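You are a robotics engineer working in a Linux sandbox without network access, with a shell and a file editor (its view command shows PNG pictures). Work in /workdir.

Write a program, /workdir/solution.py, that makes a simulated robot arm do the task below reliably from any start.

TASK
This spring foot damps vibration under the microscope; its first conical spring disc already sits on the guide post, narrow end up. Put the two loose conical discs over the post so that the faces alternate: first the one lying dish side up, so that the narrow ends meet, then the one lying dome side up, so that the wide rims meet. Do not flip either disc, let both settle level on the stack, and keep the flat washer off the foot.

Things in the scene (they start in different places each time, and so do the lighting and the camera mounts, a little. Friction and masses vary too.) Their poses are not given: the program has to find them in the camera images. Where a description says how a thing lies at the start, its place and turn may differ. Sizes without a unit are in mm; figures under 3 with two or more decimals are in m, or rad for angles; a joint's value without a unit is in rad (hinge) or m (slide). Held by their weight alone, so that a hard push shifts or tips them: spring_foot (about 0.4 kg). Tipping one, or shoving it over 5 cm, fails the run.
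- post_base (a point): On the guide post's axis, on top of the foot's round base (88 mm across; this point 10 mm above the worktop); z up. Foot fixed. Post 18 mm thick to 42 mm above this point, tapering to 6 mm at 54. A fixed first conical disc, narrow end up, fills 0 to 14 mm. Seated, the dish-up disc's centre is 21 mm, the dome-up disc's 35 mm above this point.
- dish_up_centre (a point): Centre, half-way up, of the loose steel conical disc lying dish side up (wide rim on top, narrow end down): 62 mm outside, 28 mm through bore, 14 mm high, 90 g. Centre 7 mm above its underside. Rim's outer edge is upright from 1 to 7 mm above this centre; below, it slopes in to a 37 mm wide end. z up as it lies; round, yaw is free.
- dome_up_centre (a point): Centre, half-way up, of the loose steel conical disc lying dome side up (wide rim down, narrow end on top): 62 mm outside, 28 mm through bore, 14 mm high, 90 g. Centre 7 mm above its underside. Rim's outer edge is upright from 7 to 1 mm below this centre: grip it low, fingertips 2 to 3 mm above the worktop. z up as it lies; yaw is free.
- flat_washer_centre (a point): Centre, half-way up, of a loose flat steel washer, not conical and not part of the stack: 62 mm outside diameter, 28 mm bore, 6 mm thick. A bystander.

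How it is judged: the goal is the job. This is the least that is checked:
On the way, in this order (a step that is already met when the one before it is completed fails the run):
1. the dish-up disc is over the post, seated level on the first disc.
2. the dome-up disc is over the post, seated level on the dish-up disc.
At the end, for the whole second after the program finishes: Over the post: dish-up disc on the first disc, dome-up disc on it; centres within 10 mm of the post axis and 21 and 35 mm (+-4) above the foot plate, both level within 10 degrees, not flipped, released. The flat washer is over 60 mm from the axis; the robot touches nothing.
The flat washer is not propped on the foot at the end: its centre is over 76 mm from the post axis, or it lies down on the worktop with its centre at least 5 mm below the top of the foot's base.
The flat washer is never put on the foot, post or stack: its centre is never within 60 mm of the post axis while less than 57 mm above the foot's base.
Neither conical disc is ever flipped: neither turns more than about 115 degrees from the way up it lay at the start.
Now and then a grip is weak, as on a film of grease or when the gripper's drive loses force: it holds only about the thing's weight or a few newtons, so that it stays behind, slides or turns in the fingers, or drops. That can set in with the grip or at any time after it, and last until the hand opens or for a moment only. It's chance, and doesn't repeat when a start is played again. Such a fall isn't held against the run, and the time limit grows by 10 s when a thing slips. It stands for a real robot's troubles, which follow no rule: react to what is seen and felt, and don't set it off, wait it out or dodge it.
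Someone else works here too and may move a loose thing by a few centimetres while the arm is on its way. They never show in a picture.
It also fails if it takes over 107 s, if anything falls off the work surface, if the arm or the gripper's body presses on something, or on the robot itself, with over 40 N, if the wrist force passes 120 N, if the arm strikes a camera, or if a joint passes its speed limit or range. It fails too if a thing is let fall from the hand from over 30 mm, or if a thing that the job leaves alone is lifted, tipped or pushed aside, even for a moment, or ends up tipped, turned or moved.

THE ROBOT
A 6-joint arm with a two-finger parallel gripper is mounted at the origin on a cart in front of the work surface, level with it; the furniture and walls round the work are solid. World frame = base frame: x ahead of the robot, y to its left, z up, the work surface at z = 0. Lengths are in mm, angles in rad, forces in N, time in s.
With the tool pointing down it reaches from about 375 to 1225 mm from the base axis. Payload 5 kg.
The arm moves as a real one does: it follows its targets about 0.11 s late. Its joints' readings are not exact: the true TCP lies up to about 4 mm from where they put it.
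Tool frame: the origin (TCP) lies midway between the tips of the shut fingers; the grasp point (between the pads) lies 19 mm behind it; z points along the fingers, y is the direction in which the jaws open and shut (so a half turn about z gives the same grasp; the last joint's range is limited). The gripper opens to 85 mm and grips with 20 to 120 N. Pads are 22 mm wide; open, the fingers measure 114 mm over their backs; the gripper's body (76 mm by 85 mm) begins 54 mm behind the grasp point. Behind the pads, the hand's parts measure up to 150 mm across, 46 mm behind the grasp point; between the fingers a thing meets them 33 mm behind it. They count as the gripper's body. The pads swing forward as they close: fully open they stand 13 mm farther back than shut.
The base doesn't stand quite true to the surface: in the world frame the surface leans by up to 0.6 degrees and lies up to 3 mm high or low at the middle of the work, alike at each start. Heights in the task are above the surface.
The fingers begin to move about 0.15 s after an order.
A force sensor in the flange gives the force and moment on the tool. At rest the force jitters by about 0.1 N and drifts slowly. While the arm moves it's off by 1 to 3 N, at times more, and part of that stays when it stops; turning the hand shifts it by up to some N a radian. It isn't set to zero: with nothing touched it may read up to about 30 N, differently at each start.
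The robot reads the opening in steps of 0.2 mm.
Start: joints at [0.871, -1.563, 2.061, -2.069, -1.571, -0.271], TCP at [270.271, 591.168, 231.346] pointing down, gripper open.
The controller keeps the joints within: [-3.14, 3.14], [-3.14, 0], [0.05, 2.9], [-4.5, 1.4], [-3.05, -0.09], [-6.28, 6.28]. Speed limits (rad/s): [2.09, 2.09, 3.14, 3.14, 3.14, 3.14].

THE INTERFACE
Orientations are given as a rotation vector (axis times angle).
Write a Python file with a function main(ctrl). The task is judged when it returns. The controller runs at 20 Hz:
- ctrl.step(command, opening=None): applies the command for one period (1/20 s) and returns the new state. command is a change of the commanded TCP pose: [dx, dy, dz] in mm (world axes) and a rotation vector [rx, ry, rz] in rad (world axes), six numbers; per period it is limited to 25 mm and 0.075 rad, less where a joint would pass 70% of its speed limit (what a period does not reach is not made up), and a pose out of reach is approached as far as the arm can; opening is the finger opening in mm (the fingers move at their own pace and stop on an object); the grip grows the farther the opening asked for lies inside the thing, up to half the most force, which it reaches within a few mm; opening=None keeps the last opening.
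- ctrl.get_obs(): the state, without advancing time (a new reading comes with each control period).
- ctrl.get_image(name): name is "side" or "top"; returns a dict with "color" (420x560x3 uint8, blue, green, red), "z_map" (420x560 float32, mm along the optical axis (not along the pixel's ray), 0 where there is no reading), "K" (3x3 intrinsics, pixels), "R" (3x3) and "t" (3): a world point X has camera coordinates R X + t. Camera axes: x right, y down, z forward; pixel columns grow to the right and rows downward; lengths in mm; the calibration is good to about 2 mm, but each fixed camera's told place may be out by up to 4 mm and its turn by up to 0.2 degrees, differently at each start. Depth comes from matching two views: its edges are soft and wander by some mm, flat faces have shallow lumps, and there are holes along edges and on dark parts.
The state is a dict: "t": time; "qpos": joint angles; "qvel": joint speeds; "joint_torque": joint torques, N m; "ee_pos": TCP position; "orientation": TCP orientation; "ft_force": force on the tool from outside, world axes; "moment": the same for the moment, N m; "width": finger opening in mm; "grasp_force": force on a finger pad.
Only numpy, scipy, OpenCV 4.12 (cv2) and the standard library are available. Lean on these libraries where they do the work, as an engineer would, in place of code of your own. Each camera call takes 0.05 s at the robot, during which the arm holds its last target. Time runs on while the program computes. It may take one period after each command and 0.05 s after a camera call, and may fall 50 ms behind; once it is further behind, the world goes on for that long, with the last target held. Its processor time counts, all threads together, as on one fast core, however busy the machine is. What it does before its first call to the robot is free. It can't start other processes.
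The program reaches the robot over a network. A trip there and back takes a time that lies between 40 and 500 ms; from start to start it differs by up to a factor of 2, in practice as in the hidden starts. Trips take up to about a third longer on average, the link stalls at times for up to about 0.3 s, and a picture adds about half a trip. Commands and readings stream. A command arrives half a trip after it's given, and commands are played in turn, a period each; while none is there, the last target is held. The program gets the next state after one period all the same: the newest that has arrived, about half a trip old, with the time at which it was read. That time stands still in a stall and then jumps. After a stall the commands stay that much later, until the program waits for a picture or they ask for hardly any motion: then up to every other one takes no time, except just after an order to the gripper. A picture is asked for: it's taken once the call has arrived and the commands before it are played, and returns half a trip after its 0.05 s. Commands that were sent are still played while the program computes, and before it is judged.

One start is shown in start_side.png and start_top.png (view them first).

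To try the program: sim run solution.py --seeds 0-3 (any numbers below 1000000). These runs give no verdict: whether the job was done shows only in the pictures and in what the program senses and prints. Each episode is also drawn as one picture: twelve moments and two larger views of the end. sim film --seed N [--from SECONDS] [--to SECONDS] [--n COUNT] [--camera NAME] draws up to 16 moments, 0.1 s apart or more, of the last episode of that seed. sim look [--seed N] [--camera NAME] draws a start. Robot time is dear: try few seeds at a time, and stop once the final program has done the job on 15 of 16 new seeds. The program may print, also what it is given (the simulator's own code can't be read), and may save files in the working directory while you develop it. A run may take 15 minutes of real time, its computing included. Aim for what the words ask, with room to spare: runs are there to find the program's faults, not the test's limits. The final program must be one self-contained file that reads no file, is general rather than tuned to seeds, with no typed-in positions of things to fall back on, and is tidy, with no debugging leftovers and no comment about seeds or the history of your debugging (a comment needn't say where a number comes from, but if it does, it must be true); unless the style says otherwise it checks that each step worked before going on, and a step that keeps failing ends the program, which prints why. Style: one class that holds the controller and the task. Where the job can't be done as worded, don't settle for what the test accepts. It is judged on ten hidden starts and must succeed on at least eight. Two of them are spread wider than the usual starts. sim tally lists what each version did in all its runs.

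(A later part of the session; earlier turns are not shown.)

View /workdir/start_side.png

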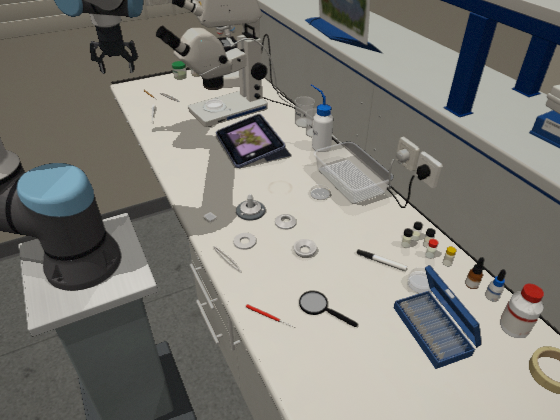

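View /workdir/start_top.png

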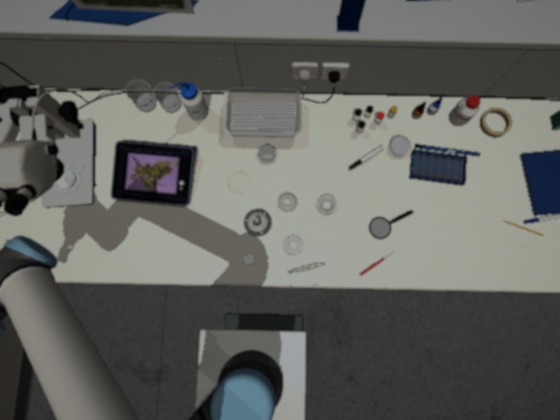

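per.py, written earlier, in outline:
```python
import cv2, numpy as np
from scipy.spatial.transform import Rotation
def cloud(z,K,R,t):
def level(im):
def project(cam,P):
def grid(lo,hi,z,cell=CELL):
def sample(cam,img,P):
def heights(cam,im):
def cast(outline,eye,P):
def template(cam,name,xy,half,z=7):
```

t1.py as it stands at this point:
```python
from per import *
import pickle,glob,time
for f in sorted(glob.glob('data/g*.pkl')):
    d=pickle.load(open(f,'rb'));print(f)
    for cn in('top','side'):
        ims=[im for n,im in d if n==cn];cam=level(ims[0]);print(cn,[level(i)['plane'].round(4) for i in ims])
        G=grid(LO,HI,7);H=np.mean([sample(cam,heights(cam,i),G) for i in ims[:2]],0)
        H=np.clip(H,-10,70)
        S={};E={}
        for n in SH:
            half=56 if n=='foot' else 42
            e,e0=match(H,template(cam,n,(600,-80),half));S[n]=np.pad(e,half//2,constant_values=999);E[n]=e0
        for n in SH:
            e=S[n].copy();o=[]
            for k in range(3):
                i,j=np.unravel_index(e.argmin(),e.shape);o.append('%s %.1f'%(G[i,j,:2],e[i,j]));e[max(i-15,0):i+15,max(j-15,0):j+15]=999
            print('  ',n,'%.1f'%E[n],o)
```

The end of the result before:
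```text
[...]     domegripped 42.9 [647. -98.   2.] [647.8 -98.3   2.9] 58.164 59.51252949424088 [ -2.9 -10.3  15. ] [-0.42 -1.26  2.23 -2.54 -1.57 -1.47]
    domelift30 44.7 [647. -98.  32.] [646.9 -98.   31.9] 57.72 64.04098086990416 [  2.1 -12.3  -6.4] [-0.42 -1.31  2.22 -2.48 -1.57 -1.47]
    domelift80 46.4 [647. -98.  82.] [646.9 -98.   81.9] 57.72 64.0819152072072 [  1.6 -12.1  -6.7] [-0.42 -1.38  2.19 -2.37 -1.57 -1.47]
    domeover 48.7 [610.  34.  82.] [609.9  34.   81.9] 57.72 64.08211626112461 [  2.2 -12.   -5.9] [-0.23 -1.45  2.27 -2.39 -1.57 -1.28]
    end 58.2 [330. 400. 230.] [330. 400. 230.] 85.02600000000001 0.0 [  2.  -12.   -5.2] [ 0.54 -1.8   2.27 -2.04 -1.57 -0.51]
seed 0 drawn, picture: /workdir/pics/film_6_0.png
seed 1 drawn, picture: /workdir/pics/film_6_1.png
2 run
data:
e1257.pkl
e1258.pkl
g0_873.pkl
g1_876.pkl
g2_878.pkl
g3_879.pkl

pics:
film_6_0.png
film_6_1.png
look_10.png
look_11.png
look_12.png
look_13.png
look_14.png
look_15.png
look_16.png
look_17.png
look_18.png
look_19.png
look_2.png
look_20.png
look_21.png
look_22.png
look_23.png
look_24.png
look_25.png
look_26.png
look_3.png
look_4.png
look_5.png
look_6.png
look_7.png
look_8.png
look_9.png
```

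```bash
cd /workdir; cat > t2.py <<'E'
from per import *
import pickle,glob
np.set_printoptions(suppress=True,precision=2,linewidth=200)
rows=[]
for f in sorted(glob.glob('data/e*.pkl')):
    log,pics=pickle.load(open(f,'rb'))
    cam=level(pics[0][2])
    for n in('dish','dome'):
        r=[]
        for tag,cn,im,o,p in pics:
            if cn=='side' and tag.startswith(n):
                c=p.copy();c[2]=max(c[2],0)*(tag[4:]!='hover')+10
                u,v=project(cam,c).astype(int)
                r.append(cv2.resize(im['color'][v-30:v+24,u-25:u+25],None,fx=6,fy=6,interpolation=cv2.INTER_NEAREST))
        rows.append(np.hstack(r))
cv2.imwrite('m.png',np.vstack(rows))
i=np.argmax(log[:,9]);print(log[i-30:i+12,[0,3,6,7,8,9]])
i=np.argmax(log[:,10]<84);print(log[i-8:i+25,[0,3,6,7,8,9,10,11]])
i=np.argmax((log[:,3]>80)&(log[:,10]<70));print(log[i:i+110:2,[0,1,2,3,6,7,8,9,10,11]])
E
python3 t2.py
```

View /workdir/m.png

View /workdir/pics/film_6_0.png

```text
[[ 12.23  -6.75  -5.63   1.65 -12.03  -5.03]
 [ 12.28  -7.    -5.7    1.79 -12.19  -5.01]
 [ 12.32  -7.    -5.81   1.97 -12.26  -4.9 ]
 [ 12.38  -7.25  -5.98   1.64 -12.37  -5.11]
 [ 12.47  -7.25  -6.2    1.64 -12.15  -4.55]
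 [ 12.52  -7.5   -6.29   1.43 -11.99  -4.24]
 [ 12.57  -7.5   -6.42   1.56 -11.96  -4.32]
 [ 12.62  -7.75  -6.51   1.7  -11.93  -4.25]
 [ 12.67  -7.75  -6.69   1.48 -11.77  -4.17]
 [ 12.72  -8.    -6.86   1.25 -11.92  -4.34]
 [ 12.77  -8.25  -7.     1.1  -11.98  -4.24]
 [ 12.8   -8.25  -7.1    1.36 -11.8   -4.54]
 [ 12.85  -8.5   -7.19   1.55 -11.62  -4.48]
 [ 12.9   -8.5   -7.25   1.69 -11.64  -4.54]
 [ 12.95  -8.5   -7.35   1.38 -11.68  -4.3 ]
 [ 13.02  -8.75  -7.49   1.47 -12.21  -4.51]
 [ 13.07  -8.75  -7.62   1.59 -11.98  -4.54]
 [ 13.11  -9.    -7.72   1.47 -11.71  -4.46]
 [ 13.16  -9.    -7.88   1.22 -12.08  -4.61]
 [ 13.21  -9.25  -8.07   0.38 -11.32  -0.82]
 [ 13.26  -9.5   -8.2   -4.61  -7.67   9.38]
 [ 13.32  -9.5   -8.24  -6.51  -6.57  13.3 ]
 [ 13.37  -9.5   -8.25  -6.66  -6.58  13.8 ]
 [ 13.39  -9.5   -8.27  -7.49  -6.14  15.15]
 [ 13.44  -9.5   -8.32 -10.09  -4.74  20.62]
 [ 13.53  -9.5   -8.41 -13.83  -2.1   29.16]
 [ 13.56  -9.5   -8.44 -15.31  -1.26  32.25]
 [ 13.59  -9.5   -8.47 -16.57  -0.74  35.23]
 [ 13.64  -9.5   -8.55 -20.39   1.69  42.92]
 [ 13.72  -9.5   -8.65 -25.73   4.68  53.37]
 [ 13.78  -9.5   -8.66 -26.01   5.35  54.64]
 [ 13.82  -9.5   -8.66 -26.05   5.22  54.37]
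 [ 13.86  -9.5   -8.66 -26.04   5.33  54.31]
 [ 13.91  -9.5   -8.66 -25.87   5.01  54.29]
 [ 13.97  -9.5   -8.66 -25.65   4.89  54.24]
 [ 14.03  -9.5   -8.66 -25.72   4.92  54.06]
 [ 14.06  -8.63  -8.66 -25.82   5.16  53.94]
 [ 14.11  -6.27  -8.66 -25.94   4.99  54.26]
 [ 14.17  -3.03  -8.66 -25.8    4.97  54.16]
 [ 14.22   0.2   -8.66 -25.85   5.02  53.88]
 [ 14.28   2.57  -8.66 -25.95   5.2   54.03]
 [ 14.32   3.44  -8.66 -26.07   4.98  54.06]]
[[ 15.78   3.44   3.44   1.62 -11.79  -5.74  85.47   0.  ]
 [ 15.82   3.44   3.44   1.52 -11.65  -5.74  85.47   0.  ]
 [ 15.85   3.44   3.44   1.6  -11.71  -5.47  85.47   0.  ]
 [ 15.9    3.44   3.44   1.6  -11.82  -5.58  85.47   0.  ]
 [ 15.98   3.44   3.44   1.47 -11.75  -5.6   85.47   0.  ]
 [ 16.04   3.44   3.44   1.38 -11.76  -5.81  85.47   0.  ]
 [ 16.09   3.44   3.44   1.38 -11.87  -5.77  85.47   0.  ]
 [ 16.13   3.44   3.44   1.34 -11.73  -5.68  85.47   0.  ]
 [ 16.18   3.44   3.44   1.56 -11.75  -5.83  83.03   0.  ]
 [ 16.22   3.44   3.44   1.46 -11.99  -5.59  78.81   0.  ]
 [ 16.27   3.44   3.44   1.3  -11.79  -5.63  72.15   0.  ]
 [ 16.35   3.44   3.47  -4.45  -8.54  21.16  60.38  29.49]
 [ 16.4    3.44   3.99  -2.95  -8.82  15.06  59.05  59.68]
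 [ 16.44   3.44   4.02  -2.64  -9.11  13.73  59.05  59.84]
 [ 16.49   3.44   4.03  -2.67  -9.11  13.53  59.05  59.94]
 [ 16.52   3.44   4.03  -2.59  -9.26  13.18  59.05  59.96]
 [ 16.57   3.44   4.03  -2.6   -9.26  13.23  59.05  59.97]
 [ 16.64   3.44   4.03  -2.21  -9.23  13.16  59.05  59.98]
 [ 16.69   3.44   4.03  -2.44  -9.33  13.38  59.05  59.98]
 [ 16.71   3.44   4.03  -2.42  -9.19  13.02  59.05  59.98]
 [ 16.76   3.44   4.03  -2.49  -9.33  13.1   59.05  59.98]
 [ 16.83   3.44   4.03  -2.51  -9.31  13.    59.05  59.99]
 [ 16.88   3.44   4.03  -2.56  -9.36  13.17  59.05  59.99]
 [ 16.93   3.44   4.03  -2.55  -9.23  13.09  59.05  59.99]
 [ 17.     3.44   4.03  -2.48  -9.16  13.37  59.05  59.99]
 [ 17.05   3.44   4.03  -2.5   -9.28  13.3   59.05  59.99]
 [ 17.08   3.44   4.03  -2.55  -9.36  13.28  59.05  59.99]
 [ 17.13   3.44   4.04  -2.66  -9.31  13.29  59.05  59.99]
 [ 17.2    3.44   4.03  -2.4   -9.36  13.19  59.05  59.99]
 [ 17.25   3.44   4.03  -2.4   -9.23  13.21  59.05  59.99]
 [ 18.38   5.45   4.03  -2.46  -9.28  13.47  59.05  59.99]
 [ 18.47  10.94   4.03  -2.52  -9.31  13.48  59.05  59.99]
 [ 18.52  18.44   4.03  -2.5   -9.14  13.42  59.05  60.  ]]
[[  20.25  469.   -160.     80.09   33.39    2.02  -12.18   -6.43   58.83   64.33]
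 [  20.4   469.   -160.     83.44   33.43    1.79  -12.33   -7.18   58.83   64.33]
 [  20.49  469.   -160.     83.44   35.91    1.75  -12.19   -8.94   58.83   64.33]
 [  20.57  469.   -160.     83.44   45.94    0.97  -12.73   -8.67   58.83   64.35]
 [  21.83  469.39 -159.47   83.44   83.38    1.84  -12.11   -6.58   58.83   64.36]
 [  21.93  472.45 -155.25   83.44   83.38    1.82  -12.07   -6.84   58.83   64.36]
 [  22.    478.45 -147.     83.44   83.39    1.9   -12.18   -6.63   58.83   64.36]
 [  22.12  487.11 -135.09   83.44   83.39    1.84  -12.06   -6.83   58.83   64.36]
 [  22.23  498.06 -120.02   83.44   83.38    1.94  -12.63   -6.66   58.83   64.36]
 [  22.32  510.83 -102.45   83.44   83.38    1.31  -12.69   -6.6    58.83   64.36]
 [  22.42  524.84  -83.17   83.44   83.39    0.9   -13.33   -6.55   58.83   64.36]
 [  22.48  539.5   -63.     83.44   83.39    1.86  -12.7    -5.83   58.83   64.36]
 [  22.63  554.16  -42.83   83.44   83.39    0.81  -13.42   -5.66   58.83   64.36]
 [  22.73  568.17  -23.55   83.44   83.41    1.49  -14.01   -6.16   58.83   64.36]
 [  22.82  580.94   -5.98   83.44   83.43    1.51  -12.9    -5.88   58.83   64.36]
 [  22.93  591.89    9.09   83.44   83.44    2.21  -11.73   -4.97   58.83   64.36]
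 [  23.03  600.55   21.     83.44   83.48    2.67  -10.29   -6.08   58.83   64.36]
 [  23.11  606.55   29.25   83.44   83.42    0.27  -12.63   -7.72   58.83   64.36]
 [  23.23  609.61   33.47   83.44   83.43    2.32  -12.38   -6.18   58.83   64.36]
 [  23.32  610.     34.     83.44   83.44    0.42  -11.65   -6.19   58.83   64.36]
 [  23.43  610.     34.     83.44   83.43    1.98  -11.12   -6.3    58.83   64.36]
 [  23.5   610.     34.     83.44   83.48    1.9   -11.99   -6.77   58.83   64.35]
 [  24.71  609.61   33.47   83.44   83.38    1.62  -12.44   -6.44   58.83   64.35]
 [  24.8   606.55   29.25   83.44   83.38    1.67  -12.26   -6.33   58.83   64.35]
 [  24.85  600.55   21.     83.44   83.38    1.95  -12.52   -6.19   58.83   64.35]
 [  24.98  591.89    9.09   83.44   83.38    1.66  -12.28   -6.36   58.83   64.35]
 [  25.1   580.94   -5.98   83.44   83.39    2.46  -11.71   -6.1    58.83   64.35]
 [  25.13  568.17  -23.55   83.44   83.39    2.48  -11.08   -5.96   58.83   64.35]
 [  25.31  554.16  -42.83   83.44   83.35    2.51  -11.32   -5.86   58.83   64.35]
 [  25.39  539.5   -63.     83.44   83.4     1.3   -11.07   -5.78   58.83   64.35]
 [  25.5   524.84  -83.17   83.44   83.42    2.05  -11.35   -7.25   58.83   64.35]
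 [  25.6   510.83 -102.45   83.44   83.43    1.95  -11.65   -6.31   58.83   64.35]
 [  25.69  498.06 -120.02   83.44   83.42    1.8   -12.6    -6.51   58.83   64.35]
 [  25.78  487.11 -135.09   83.44   83.44    1.7   -11.12   -7.     58.83   64.35]
 [  25.91  478.45 -147.     83.44   83.44    2.62  -11.03   -6.45   58.83   64.35]
 [  25.98  472.45 -155.25   83.44   83.44    1.2   -11.42   -5.97   58.83   64.35]
 [  26.06  469.39 -159.47   83.44   83.43    3.83  -12.19   -6.08   58.83   64.35]
 [  26.17  469.   -160.     83.24   83.42    2.27  -11.52   -6.65   58.83   64.35]
 [  26.29  469.   -160.     81.63   83.45    1.97  -12.25   -6.57   58.83   64.35]
 [  26.39  469.   -160.     78.48   83.41    1.09  -12.31   -6.7    58.83   64.35]
 [  26.49  469.   -160.     73.91   83.4     1.32  -11.82   -7.12   58.83   64.35]
 [  26.6   469.   -160.     68.12   83.37    1.56  -11.63   -6.2    58.83   64.35]
 [  26.71  469.   -160.     61.33   82.76    1.44  -11.74   -5.49   58.83   64.35]
 [  26.76  469.   -160.     53.84   81.97    1.69  -12.05   -5.47   58.83   64.35]
 [  26.8   469.   -160.     45.94   81.02    1.45  -12.28   -5.22   58.83   64.35]
 [  26.97  469.   -160.     37.96   74.65    1.39  -11.89   -5.81   58.83   64.35]
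 [  27.11  469.   -160.     30.22   67.05    1.5   -12.72   -6.61   58.83   64.35]
 [  27.18  469.   -160.     23.04   64.51    1.24  -12.05   -5.33   58.83   64.35]
 [  27.3   469.   -160.     16.72   57.66    1.48  -11.95   -5.61   58.83   64.35]
 [  27.41  469.   -160.     11.52   49.44    1.65  -11.55   -5.44   58.83   64.35]
 [  27.48  469.   -160.      7.64   43.5     1.4   -12.24   -5.75   58.83   64.35]
 [  27.56  469.   -160.      5.25   37.56    2.19  -12.04   -5.88   58.83   64.35]
 [  27.69  469.   -160.      4.44   27.44    1.96  -12.01   -5.48   58.83   64.35]
 [  27.78  469.   -160.      4.44   21.15    1.17  -11.82   -5.64   58.83   64.35]
 [  27.88  469.   -160.      4.44   15.17    1.71  -11.97   -6.27   58.83   64.35]]
```

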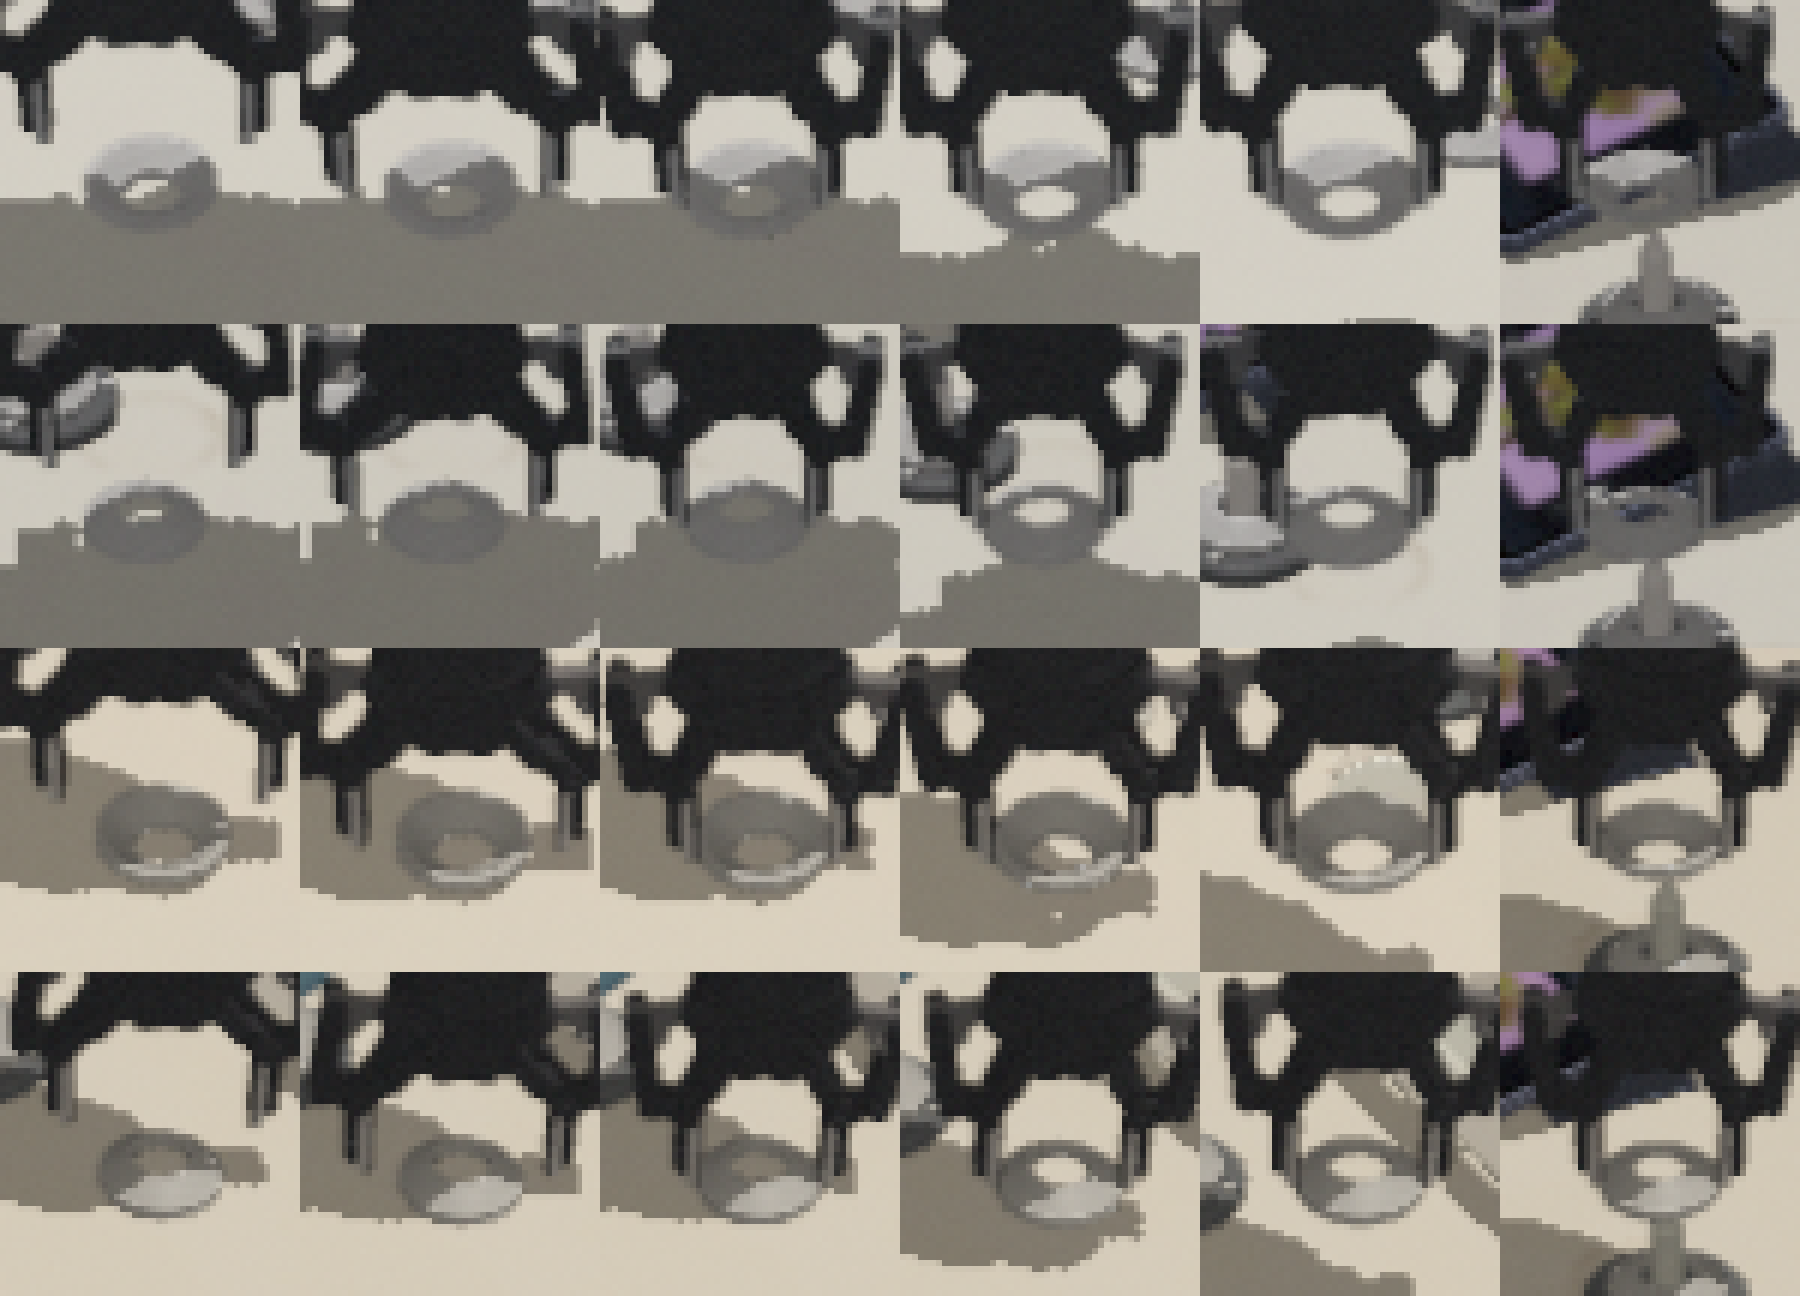

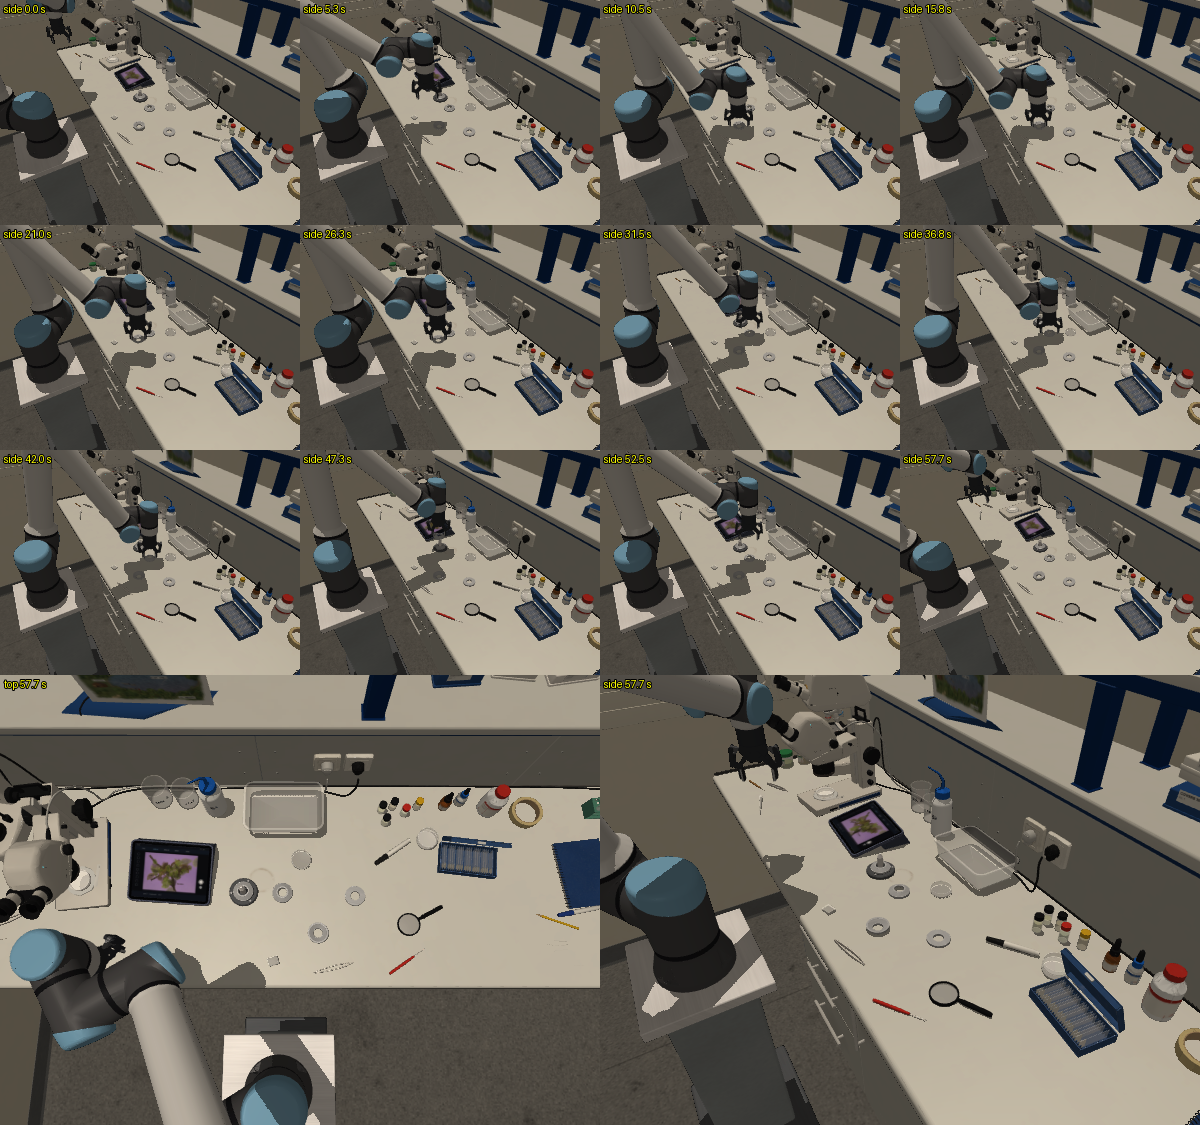

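```bash
cd /workdir; cat >> per.py <<'E'
UP=4;BINS=12
def model_edges(cam,outline,pos,rot=np.eye(3)):
    eye=(cam['eye']-pos)@rot
    P,T=[],[]
    for r,z in set(outline):
        if r<10: continue
        a=np.linspace(0,2*np.pi,int(2.5*r),endpoint=False)
        P.append(np.c_[r*np.cos(a),r*np.sin(a),np.full_like(a,z)]);T.append(np.c_[-np.sin(a),np.cos(a),0*a])
    across=np.array([-eye[1],eye[0]])/np.hypot(*eye[:2])
    for (r0,z0),(r1,z1) in zip(outline,outline[1:]):
        if max(r0,r1)<10 and z0!=z1:
            for s in(-1,1):
                a,b=np.r_[s*r0*across,z0],np.r_[s*r1*across,z1];n=int(abs(z1-z0)/2.5)
                P.append(np.linspace(a,b,n));T.append(np.tile((b-a)/np.linalg.norm(b-a),(n,1)))
    P,T=np.vstack(P),np.vstack(T)
    seen=cast(outline,eye,P)[0]<P[:,2]+.7
    return P[seen]@rot.T+pos,T[seen]@rot.T
def edge_maps(cam,im,pos,half=34):
    c=np.round(project(cam,pos)).astype(int)
    patch=cv2.getRectSubPix(im['color'],(2*half+1,)*2,(float(c[0]),float(c[1]))).astype(np.float32)
    g=cv2.GaussianBlur(cv2.resize(np.sqrt(patch.mean(2))*20,None,fx=UP,fy=UP,interpolation=cv2.INTER_CUBIC),(0,0),SIG*UP)
    gx,gy=cv2.Sobel(g,-1,1,0)*UP/8,cv2.Sobel(g,-1,0,1)*UP/8
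    ang=np.arctan2(gy,gx);maps=np.zeros((BINS,)+g.shape,np.float32)
    for lo,w in((2,.5),(6,.5)):
        e=cv2.Canny((gx*50).astype(np.int16),(gy*50).astype(np.int16),lo*50,lo*50,L2gradient=True)>0
        for b in range(BINS):
            k=e&(abs(np.cos(ang-b*np.pi/BINS))>np.cos(.35))
            d=cv2.distanceTransform((~k).astype(np.uint8),cv2.DIST_L2,5)/UP
            maps[b]+=w*np.exp(-.5*(np.minimum(d,5)/TOL)**2)
    return maps,c-half
SIG=.4;TOL=.45
def fit_edges(cam,em,outline,pos,reach=7,rot=np.eye(3)):
    maps,corner=em
    P,T=model_edges(cam,outline,pos,rot);p=project(cam,P);t=project(cam,P+T)-p
    b=np.round((np.arctan2(t[:,1],t[:,0])+np.pi/2)/np.pi*BINS).astype(int)%BINS
    w=np.linalg.norm(t,axis=1)
    D=grid((-reach,-reach),(reach,reach),0,.5).reshape(-1,3)
    s=project(cam,pos+D)-project(cam,pos)
    q=np.clip(np.round((p[None]+s[:,None]-corner+.5)*UP-.5).astype(int),0,maps.shape[1]-1)
    sc=maps[b,q[...,1],q[...,0]]@w/w.sum()
    k=np.maximum(sc-.9*sc.max(),0)*(np.linalg.norm(D-D[sc.argmax()],axis=1)<2.5)
    return pos+k@D/k.sum(),sc.max()
E
cat > t3.py <<'E'
from per import *
import pickle,glob,time
np.set_printoptions(suppress=True,precision=1,linewidth=200)
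def coarse(cam,im,n):
    G=grid(LO,HI,7);H=np.clip(sample(cam,heights(cam,im),G),-10,70);half=56 if n=='foot' else 42
    e=np.pad(match(H,template(cam,n,(600,-80),half))[0],half//2,constant_values=999)
    return np.r_[G[np.unravel_index(e.argmin(),e.shape)][:2],0]
def draw(cam,im,n,p):
    u,v=project(cam,p+[0,0,15]).astype(int);c=cv2.resize(im['color'][v-18:v+18,u-18:u+18],None,fx=6,fy=6,interpolation=cv2.INTER_NEAREST)
    for q in project(cam,model_edges(cam,SH[n],p)[0]):cv2.circle(c,tuple(((q-[u-18,v-18]+.5)*6).astype(int)),0,(0,0,255))
    return c
rows=[]
for f in sorted(glob.glob('data/g*.pkl')):
    d=pickle.load(open(f,'rb'));print(f);r=[]
    for n in SH:
        o=[]
        for cn in('top','side'):
            im=[im for k,im in d if k==cn][0];cam=level(im);c=coarse(cam,im,n)
            p,s=fit_edges(cam,edge_maps(cam,im,c),SH[n],c);o.append((p,s,c));r.append(draw(cam,im,n,p))
        print(n,'side-top',(o[1][0]-o[0][0])[:2],'edge-depth',(o[0][0]-o[0][2])[:2],(o[1][0]-o[1][2])[:2],'%.2f %.2f'%(o[0][1],o[1][1]))
    rows.append(np.hstack(r))
for f in sorted(glob.glob('data/e*.pkl')):
    log,pics=pickle.load(open(f,'rb'));cam=level(pics[0][2])
    for n in('dish','dome'):
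        c=coarse(cam,pics[0][2],n);r=[];z0=None;ft=coarse(cam,pics[0][2],'foot')
        for tag,cn,im,o,tcp in pics:
            if cn=='side' and (tag.startswith(n) or tag=='start'):
                if 'gripped' in tag:z0=o['ee_pos'][2];off=c[:2]-tcp[:2]
                g=c if z0 is None else np.r_[tcp[:2]+off,o['ee_pos'][2]-z0]
                t0=time.time();p,s=fit_edges(cam,edge_maps(cam,im,g),SH[n],g,10);r.append(draw(cam,im,n,p))
                print(tag,(p-g)[:2],'%.2f'%s,round(time.time()-t0,3),(p-tcp)[:2])
                if tag in('start',n+'over'):
                    p,s=fit_edges(cam,edge_maps(cam,im,ft),FOOT,ft);print('   foot',p,s)
                    if tag!='start':r.append(draw(cam,im,'foot',p))
        rows.append(np.hstack(r))
cv2.imwrite('m.png',np.vstack(rows))
E
python3 t3.py
```

View /workdir/m.png

```text
data/g0_873.pkl
dish side-top [-0.6  4.2] edge-depth [-3.4 -0.3] [-0.  -0.1] 0.54 0.58
dome side-top [-1.   3.8] edge-depth [-3.1  1. ] [-4.1 -1.2] 0.66 0.66
washer side-top [0.4 1.4] edge-depth [-6.3  2.1] [-1.8 -0.5] 0.69 0.84
foot side-top [-2.7  5. ] edge-depth [-3.3 -3.8] [ 0.  -6.9] 0.62 0.63
data/g1_876.pkl
dish side-top [0.5 7.1] edge-depth [-3.  -1.6] [ 1.6 -0.5] 0.57 0.61
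dome side-top [-0.9  4.7] edge-depth [-5.1  2.4] [0.  3.2] 0.60 0.65
washer side-top [-0.6  6. ] edge-depth [-6.2 -0. ] [1.2 0. ] 0.61 0.78
foot side-top [-3.1  3.2] edge-depth [-2.  -2.6] [-1.  -1.4] 0.63 0.64
data/g2_878.pkl
dish side-top [  7.1 -11.8] edge-depth [-2.9  5.1] [-1.8 -0.7] 0.58 0.68
dome side-top [ 5.2 -9.8] edge-depth [-4.2  2.5] [-1.   0.7] 0.64 0.70
washer side-top [  6.  -11.2] edge-depth [-3.3  2.9] [-1.2 -0.3] 0.72 0.83
foot side-top [  3.4 -10.9] edge-depth [-1.4 -2.9] [ 2.  -1.8] 0.63 0.64
data/g3_879.pkl
dish side-top [4.5 0.3] edge-depth [0.2 2. ] [-1.4 -1.7] 0.59 0.59
dome side-top [2.5 0.1] edge-depth [-0.9  3.9] [-0.4 -2. ] 0.66 0.71
washer side-top [ 3.6 -0.6] edge-depth [-3.1  1.8] [-1.5 -2.8] 0.74 0.85
foot side-top [ 1.4 -0.6] edge-depth [1.7 0.3] [ 3.1 -4.3] 0.62 0.67
start [0.  1.9] 0.59 0.073 [ 173.7 -703.3]
   foot [569.6 115.5   0. ] 0.6990187333731503
dishhover [-0.1  2.3] 0.54 0.084 [-2.1  3.3]
disharound [-0.1  2.1] 0.52 0.084 [-2.1  3.1]
dishgripped [0.  1.5] 0.45 0.071 [-2.   2.5]
dishlift30 [-1.4  2.2] 0.46 0.09 [-3.4  3.2]
dishlift80 [-0.7  1.6] 0.48 0.08 [-2.7  2.6]
dishover [-0.9  5. ] 0.43 0.096 [-2.9  6. ]
   foot [569.8 116.3   0. ] 0.4940089694611245
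start [-4.2  0.7] 0.67 0.084 [ 297.6 -594.5]
   foot [569.6 115.5   0. ] 0.6990187333731503
domehover [-6.6 -5.5] 0.39 0.089 [-6.6 -3.5]
domearound [-4.   0.2] 0.48 0.09 [-4.   2.2]
domegripped [-3.2  0.4] 0.46 0.09 [-3.2  2.4]
domelift30 [-5.3  0.3] 0.49 0.092 [-5.3  2.3]
domelift80 [-5.2  0.3] 0.50 0.089 [-5.2  2.3]
domeover [-3.1  2.5] 0.45 0.096 [-3.1  4.5]
   foot [569.9 116.4   0. ] 0.4839871030725531
start [0.4 1.3] 0.67 0.079 [ 200.1 -753.8]
   foot [612.   28.3   0. ] 0.6306025855801831
dishhover [-0.2  0.9] 0.52 0.08 [ 0.8 -3.1]
disharound [0.2 1.2] 0.53 0.08 [ 1.2 -2.8]
dishgripped [0.4 1.1] 0.50 0.078 [ 1.4 -2.9]
dishlift30 [-1.4  1.9] 0.51 0.08 [-0.4 -2.1]
dishlift80 [-0.9  0.8] 0.60 0.08 [ 0.1 -3.2]
dishover [-1.3  1.2] 0.58 0.077 [-0.3 -2.8]
   foot [612.2  28.2   0. ] 0.55211240534676
start [-3.1 -1.4] 0.70 0.076 [ 376.6 -694.6]
   foot [612.   28.3   0. ] 0.6306025855801831
domehover [-2.9 -1.3] 0.60 0.072 [ 0.1 -5.3]
domearound [-3.1 -1.2] 0.59 0.062 [-0.1 -5.2]
domegripped [-4.2 -0.2] 0.59 0.056 [-1.2 -4.2]
domelift30 [-5.3 -1. ] 0.54 0.062 [-2.3 -5. ]
domelift80 [-4.9 -1.8] 0.60 0.06 [-1.9 -5.8]
domeover [-5.  -1.1] 0.61 0.06 [-2.  -5.1]
   foot [612.3  28.2   0. ] 0.5261098743498475
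```

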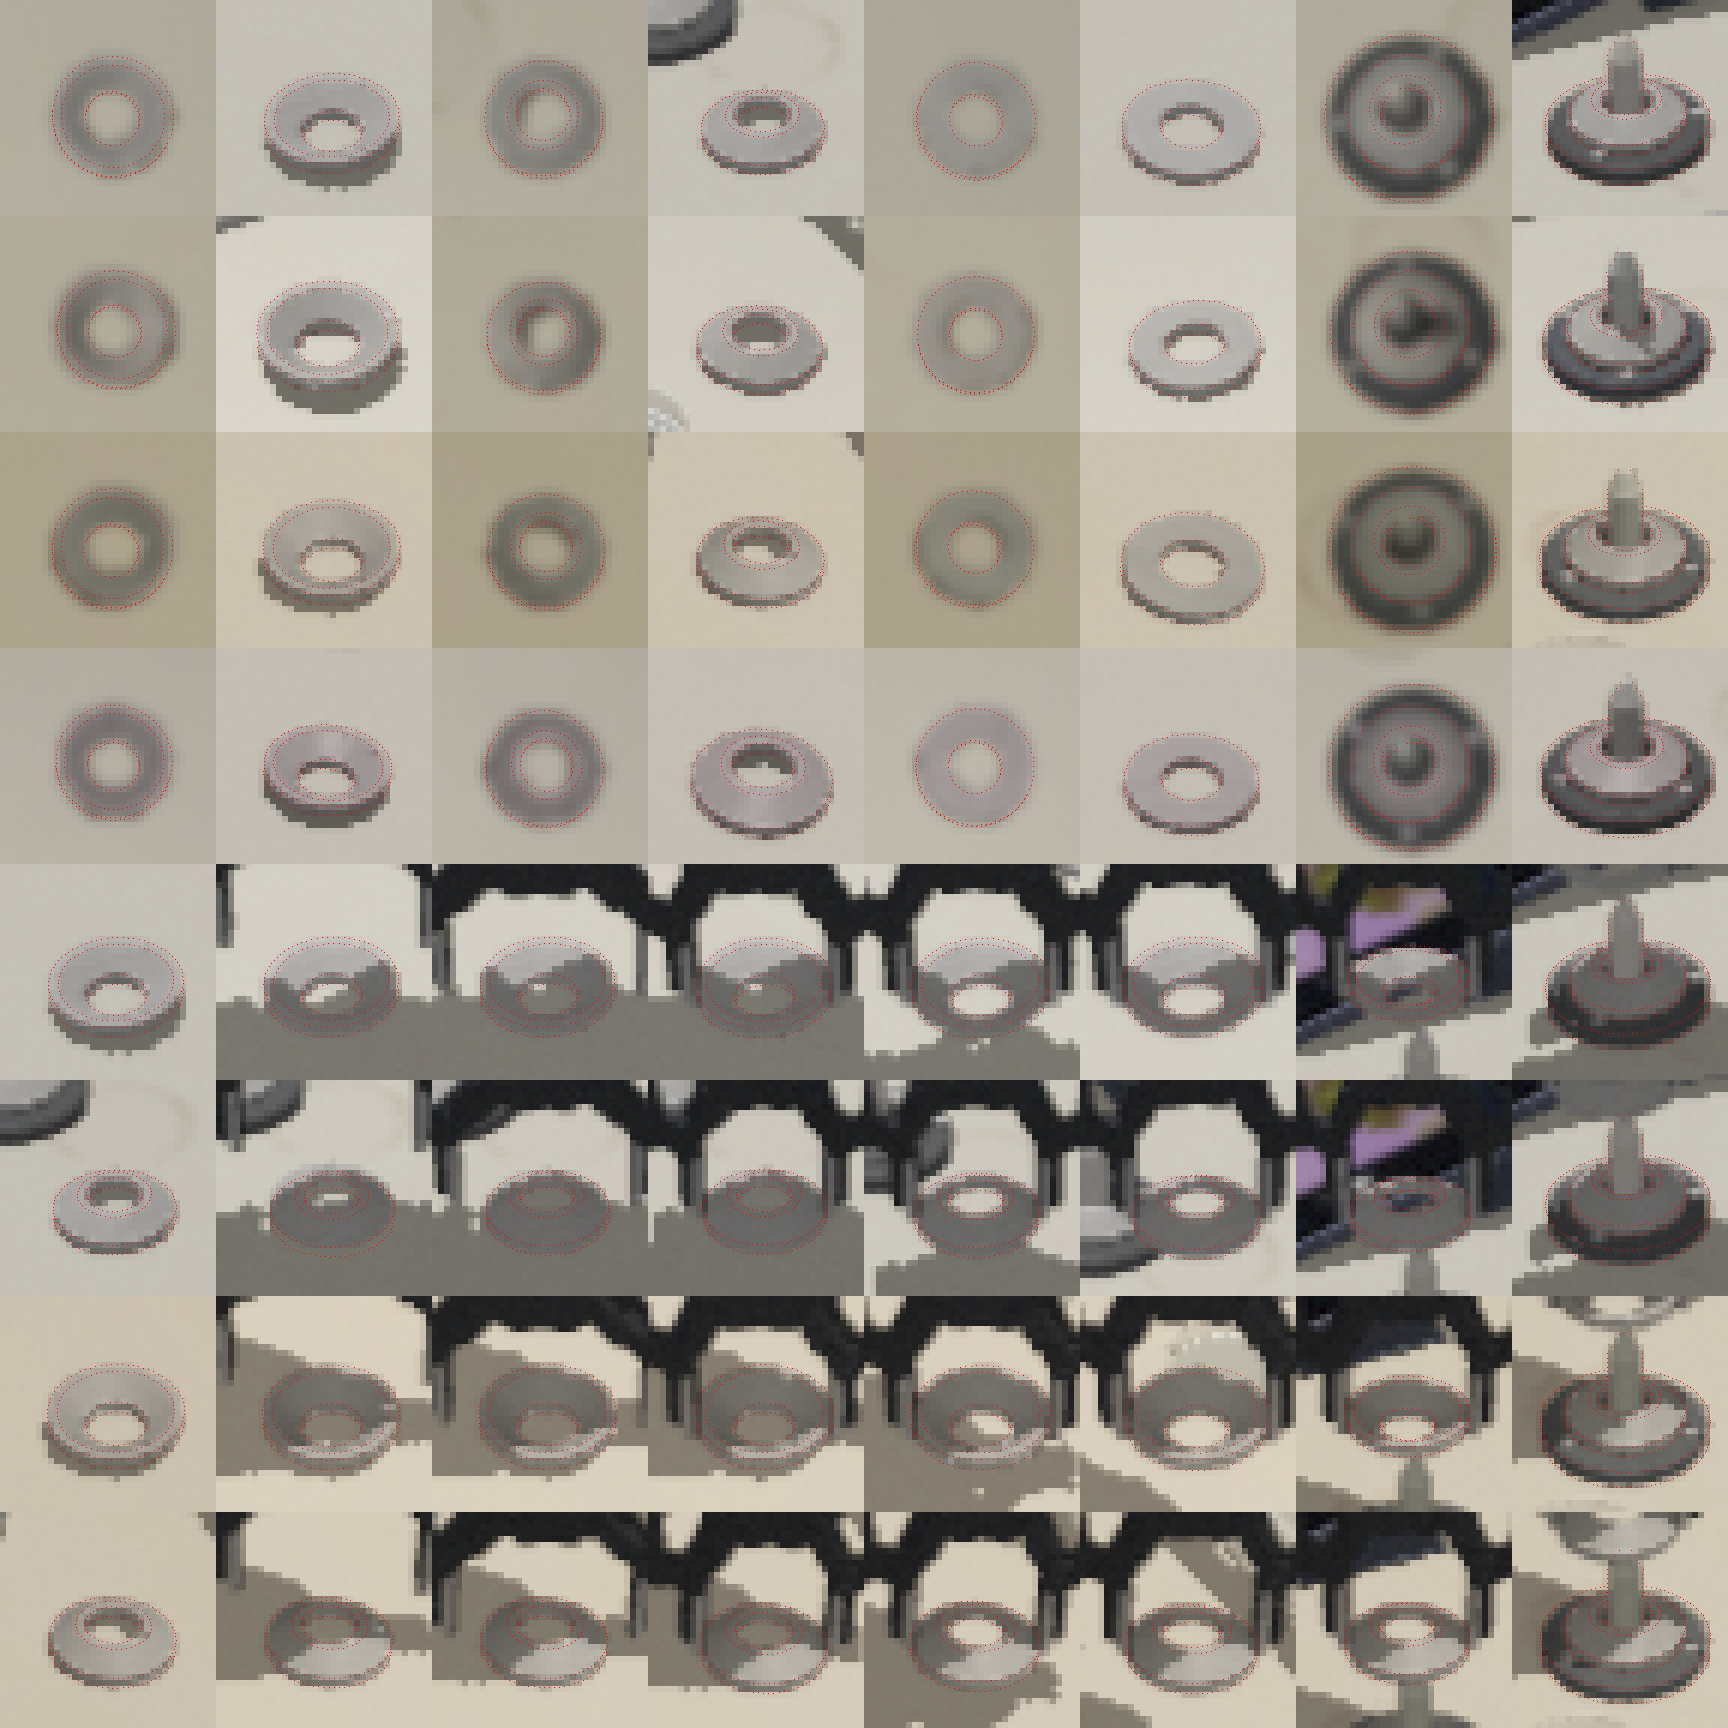

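```bash
cd /workdir; python3 - <<'E'
s=open('per.py').read()
s=s.replace("""    return P[seen]@rot.T+pos,T[seen]@rot.T
""","""    P,T=P[seen],T[seen]
    N=np.cross(T,P-eye);N*=.5/np.linalg.norm(N,axis=1)[:,None]
    sil=np.isinf(cast(outline,eye,P+N)[0])|np.isinf(cast(outline,eye,P-N)[0])
    return P@rot.T+pos,T@rot.T,np.where(sil,1,CW)
CW=.3
""")
s=s.replace("P,T=model_edges","P,T,w0=model_edges").replace("w=np.linalg.norm(t,axis=1)","w=np.linalg.norm(t,axis=1)*w0")
s=s.replace("np.sqrt(patch.mean(2))*20","np.sqrt(patch)*20")
s=s.replace("    ang=np.arctan2(gy,gx);maps=np.zeros((BINS,)+g.shape,np.float32)","""    k=(gx*gx+gy*gy).argmax(2)[...,None];gx,gy=[np.take_along_axis(a,k,2)[...,0] for a in(gx,gy)]
    ang=np.arctan2(gy,gx);maps=np.zeros((BINS,)+gx.shape,np.float32)""")
s=s.replace("((2,.5),(6,.5))","((2.5,.35),(6,.35),(15,.3))")
open('per.py','w').write(s)
E
python3 t3.py
```

```text
data/g0_873.pkl
dish side-top [-1.1  4.6] edge-depth [-3.4 -0.8] [-0.5 -0.2] 0.50 0.50
dome side-top [-1.4  3.6] edge-depth [-2.9  1. ] [-4.3 -1.4] 0.60 0.62
washer side-top [-0.5  1.7] edge-depth [-5.4  1.6] [-1.9 -0.6] 0.56 0.73
foot side-top [-3.   4.9] edge-depth [-3.  -3.8] [-0.  -6.9] 0.57 0.68
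data/g1_876.pkl
dish side-top [0.5 6.2] edge-depth [-2.7 -2.2] [ 1.8 -2. ] 0.59 0.53
dome side-top [-1.4  4.3] edge-depth [-4.7  2.5] [-0.1  2.8] 0.61 0.65
washer side-top [-1.1  6.2] edge-depth [-5.8 -0.6] [ 1.1 -0.4] 0.52 0.69
foot side-top [-2.8  3.5] edge-depth [-2.1 -2.9] [-0.9 -1.4] 0.65 0.68
data/g2_878.pkl
dish side-top [  6.7 -12.1] edge-depth [-2.7  5.2] [-2.  -0.9] 0.63 0.66
dome side-top [ 5.  -9.8] edge-depth [-4.1  2.6] [-1.2  0.8] 0.67 0.73
washer side-top [  5.5 -10.8] edge-depth [-2.8  2.5] [-1.4 -0.3] 0.65 0.82
foot side-top [  3.4 -10.8] edge-depth [-1.3 -2.8] [ 2.1 -1.6] 0.57 0.65
data/g3_879.pkl
dish side-top [ 3.9 -0. ] edge-depth [0.2 1.9] [-1.8 -2.1] 0.63 0.56
dome side-top [ 2.8 -0.2] edge-depth [-1.2  4.1] [-0.4 -2.1] 0.66 0.71
washer side-top [ 3.1 -0.5] edge-depth [-2.5  1.6] [-1.4 -2.9] 0.56 0.77
foot side-top [ 1.  -0.3] edge-depth [2.2 0.4] [ 3.2 -3.9] 0.55 0.68
start [-0.4  1.7] 0.51 0.115 [ 173.3 -703.5]
   foot [569.7 115.7   0. ] 0.728422308446444
dishhover [-0.2  2.4] 0.51 0.083 [-2.2  3.4]
disharound [-0.2  2.3] 0.49 0.085 [-2.2  3.3]
dishgripped [0.2 1.6] 0.43 0.084 [-1.8  2.6]
dishlift30 [-1.5  2.3] 0.50 0.083 [-3.5  3.3]
dishlift80 [-1.3  1.6] 0.54 0.084 [-3.3  2.6]
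dishover [-1.4  4.6] 0.49 0.081 [-3.4  5.6]
   foot [569.8 116.3   0. ] 0.558653387146305
start [-4.3  0.6] 0.63 0.087 [ 297.4 -594.6]
   foot [569.7 115.7   0. ] 0.728422308446444
domehover [-5.1  0.4] 0.41 0.096 [-5.1  2.4]
domearound [-4.6 -0. ] 0.50 0.081 [-4.6  2. ]
domegripped [-3.5  0.2] 0.49 0.082 [-3.5  2.2]
domelift30 [-5.2  0.1] 0.54 0.083 [-5.2  2.1]
domelift80 [-5.4 -0. ] 0.58 0.084 [-5.4  2. ]
domeover [-3.4  2.3] 0.51 0.08 [-3.4  4.3]
   foot [569.8 116.4   0. ] 0.5483225477266755
start [-0.  1.] 0.66 0.07 [ 199.7 -754.2]
   foot [612.1  28.6   0. ] 0.6438404306545127
dishhover [-0.7  0.1] 0.55 0.072 [ 0.3 -3.9]
disharound [-0.4  0.5] 0.57 0.07 [ 0.6 -3.5]
dishgripped [-0.2  0.8] 0.52 0.069 [ 0.8 -3.2]
dishlift30 [-0.9  0.6] 0.56 0.072 [ 0.1 -3.4]
dishlift80 [-0.9  0.7] 0.67 0.071 [ 0.1 -3.3]
dishover [-1.6  0.8] 0.61 0.071 [-0.6 -3.2]
   foot [612.3  28.6   0. ] 0.5799489785330991
start [-3.2 -1.2] 0.73 0.07 [ 376.5 -694.4]
   foot [612.1  28.6   0. ] 0.6438404306545127
domehover [-2.9 -1.5] 0.70 0.07 [ 0.1 -5.5]
domearound [-3.2 -1.4] 0.69 0.071 [-0.2 -5.4]
domegripped [-4.2 -0.4] 0.66 0.072 [-1.2 -4.4]
domelift30 [-5.4 -1.4] 0.61 0.068 [-2.4 -5.4]
domelift80 [-5.1 -2. ] 0.67 0.068 [-2.1 -6. ]
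domeover [-4.9 -1.3] 0.68 0.072 [-1.9 -5.3]
   foot [612.5  29.    0. ] 0.5449858234556048
```

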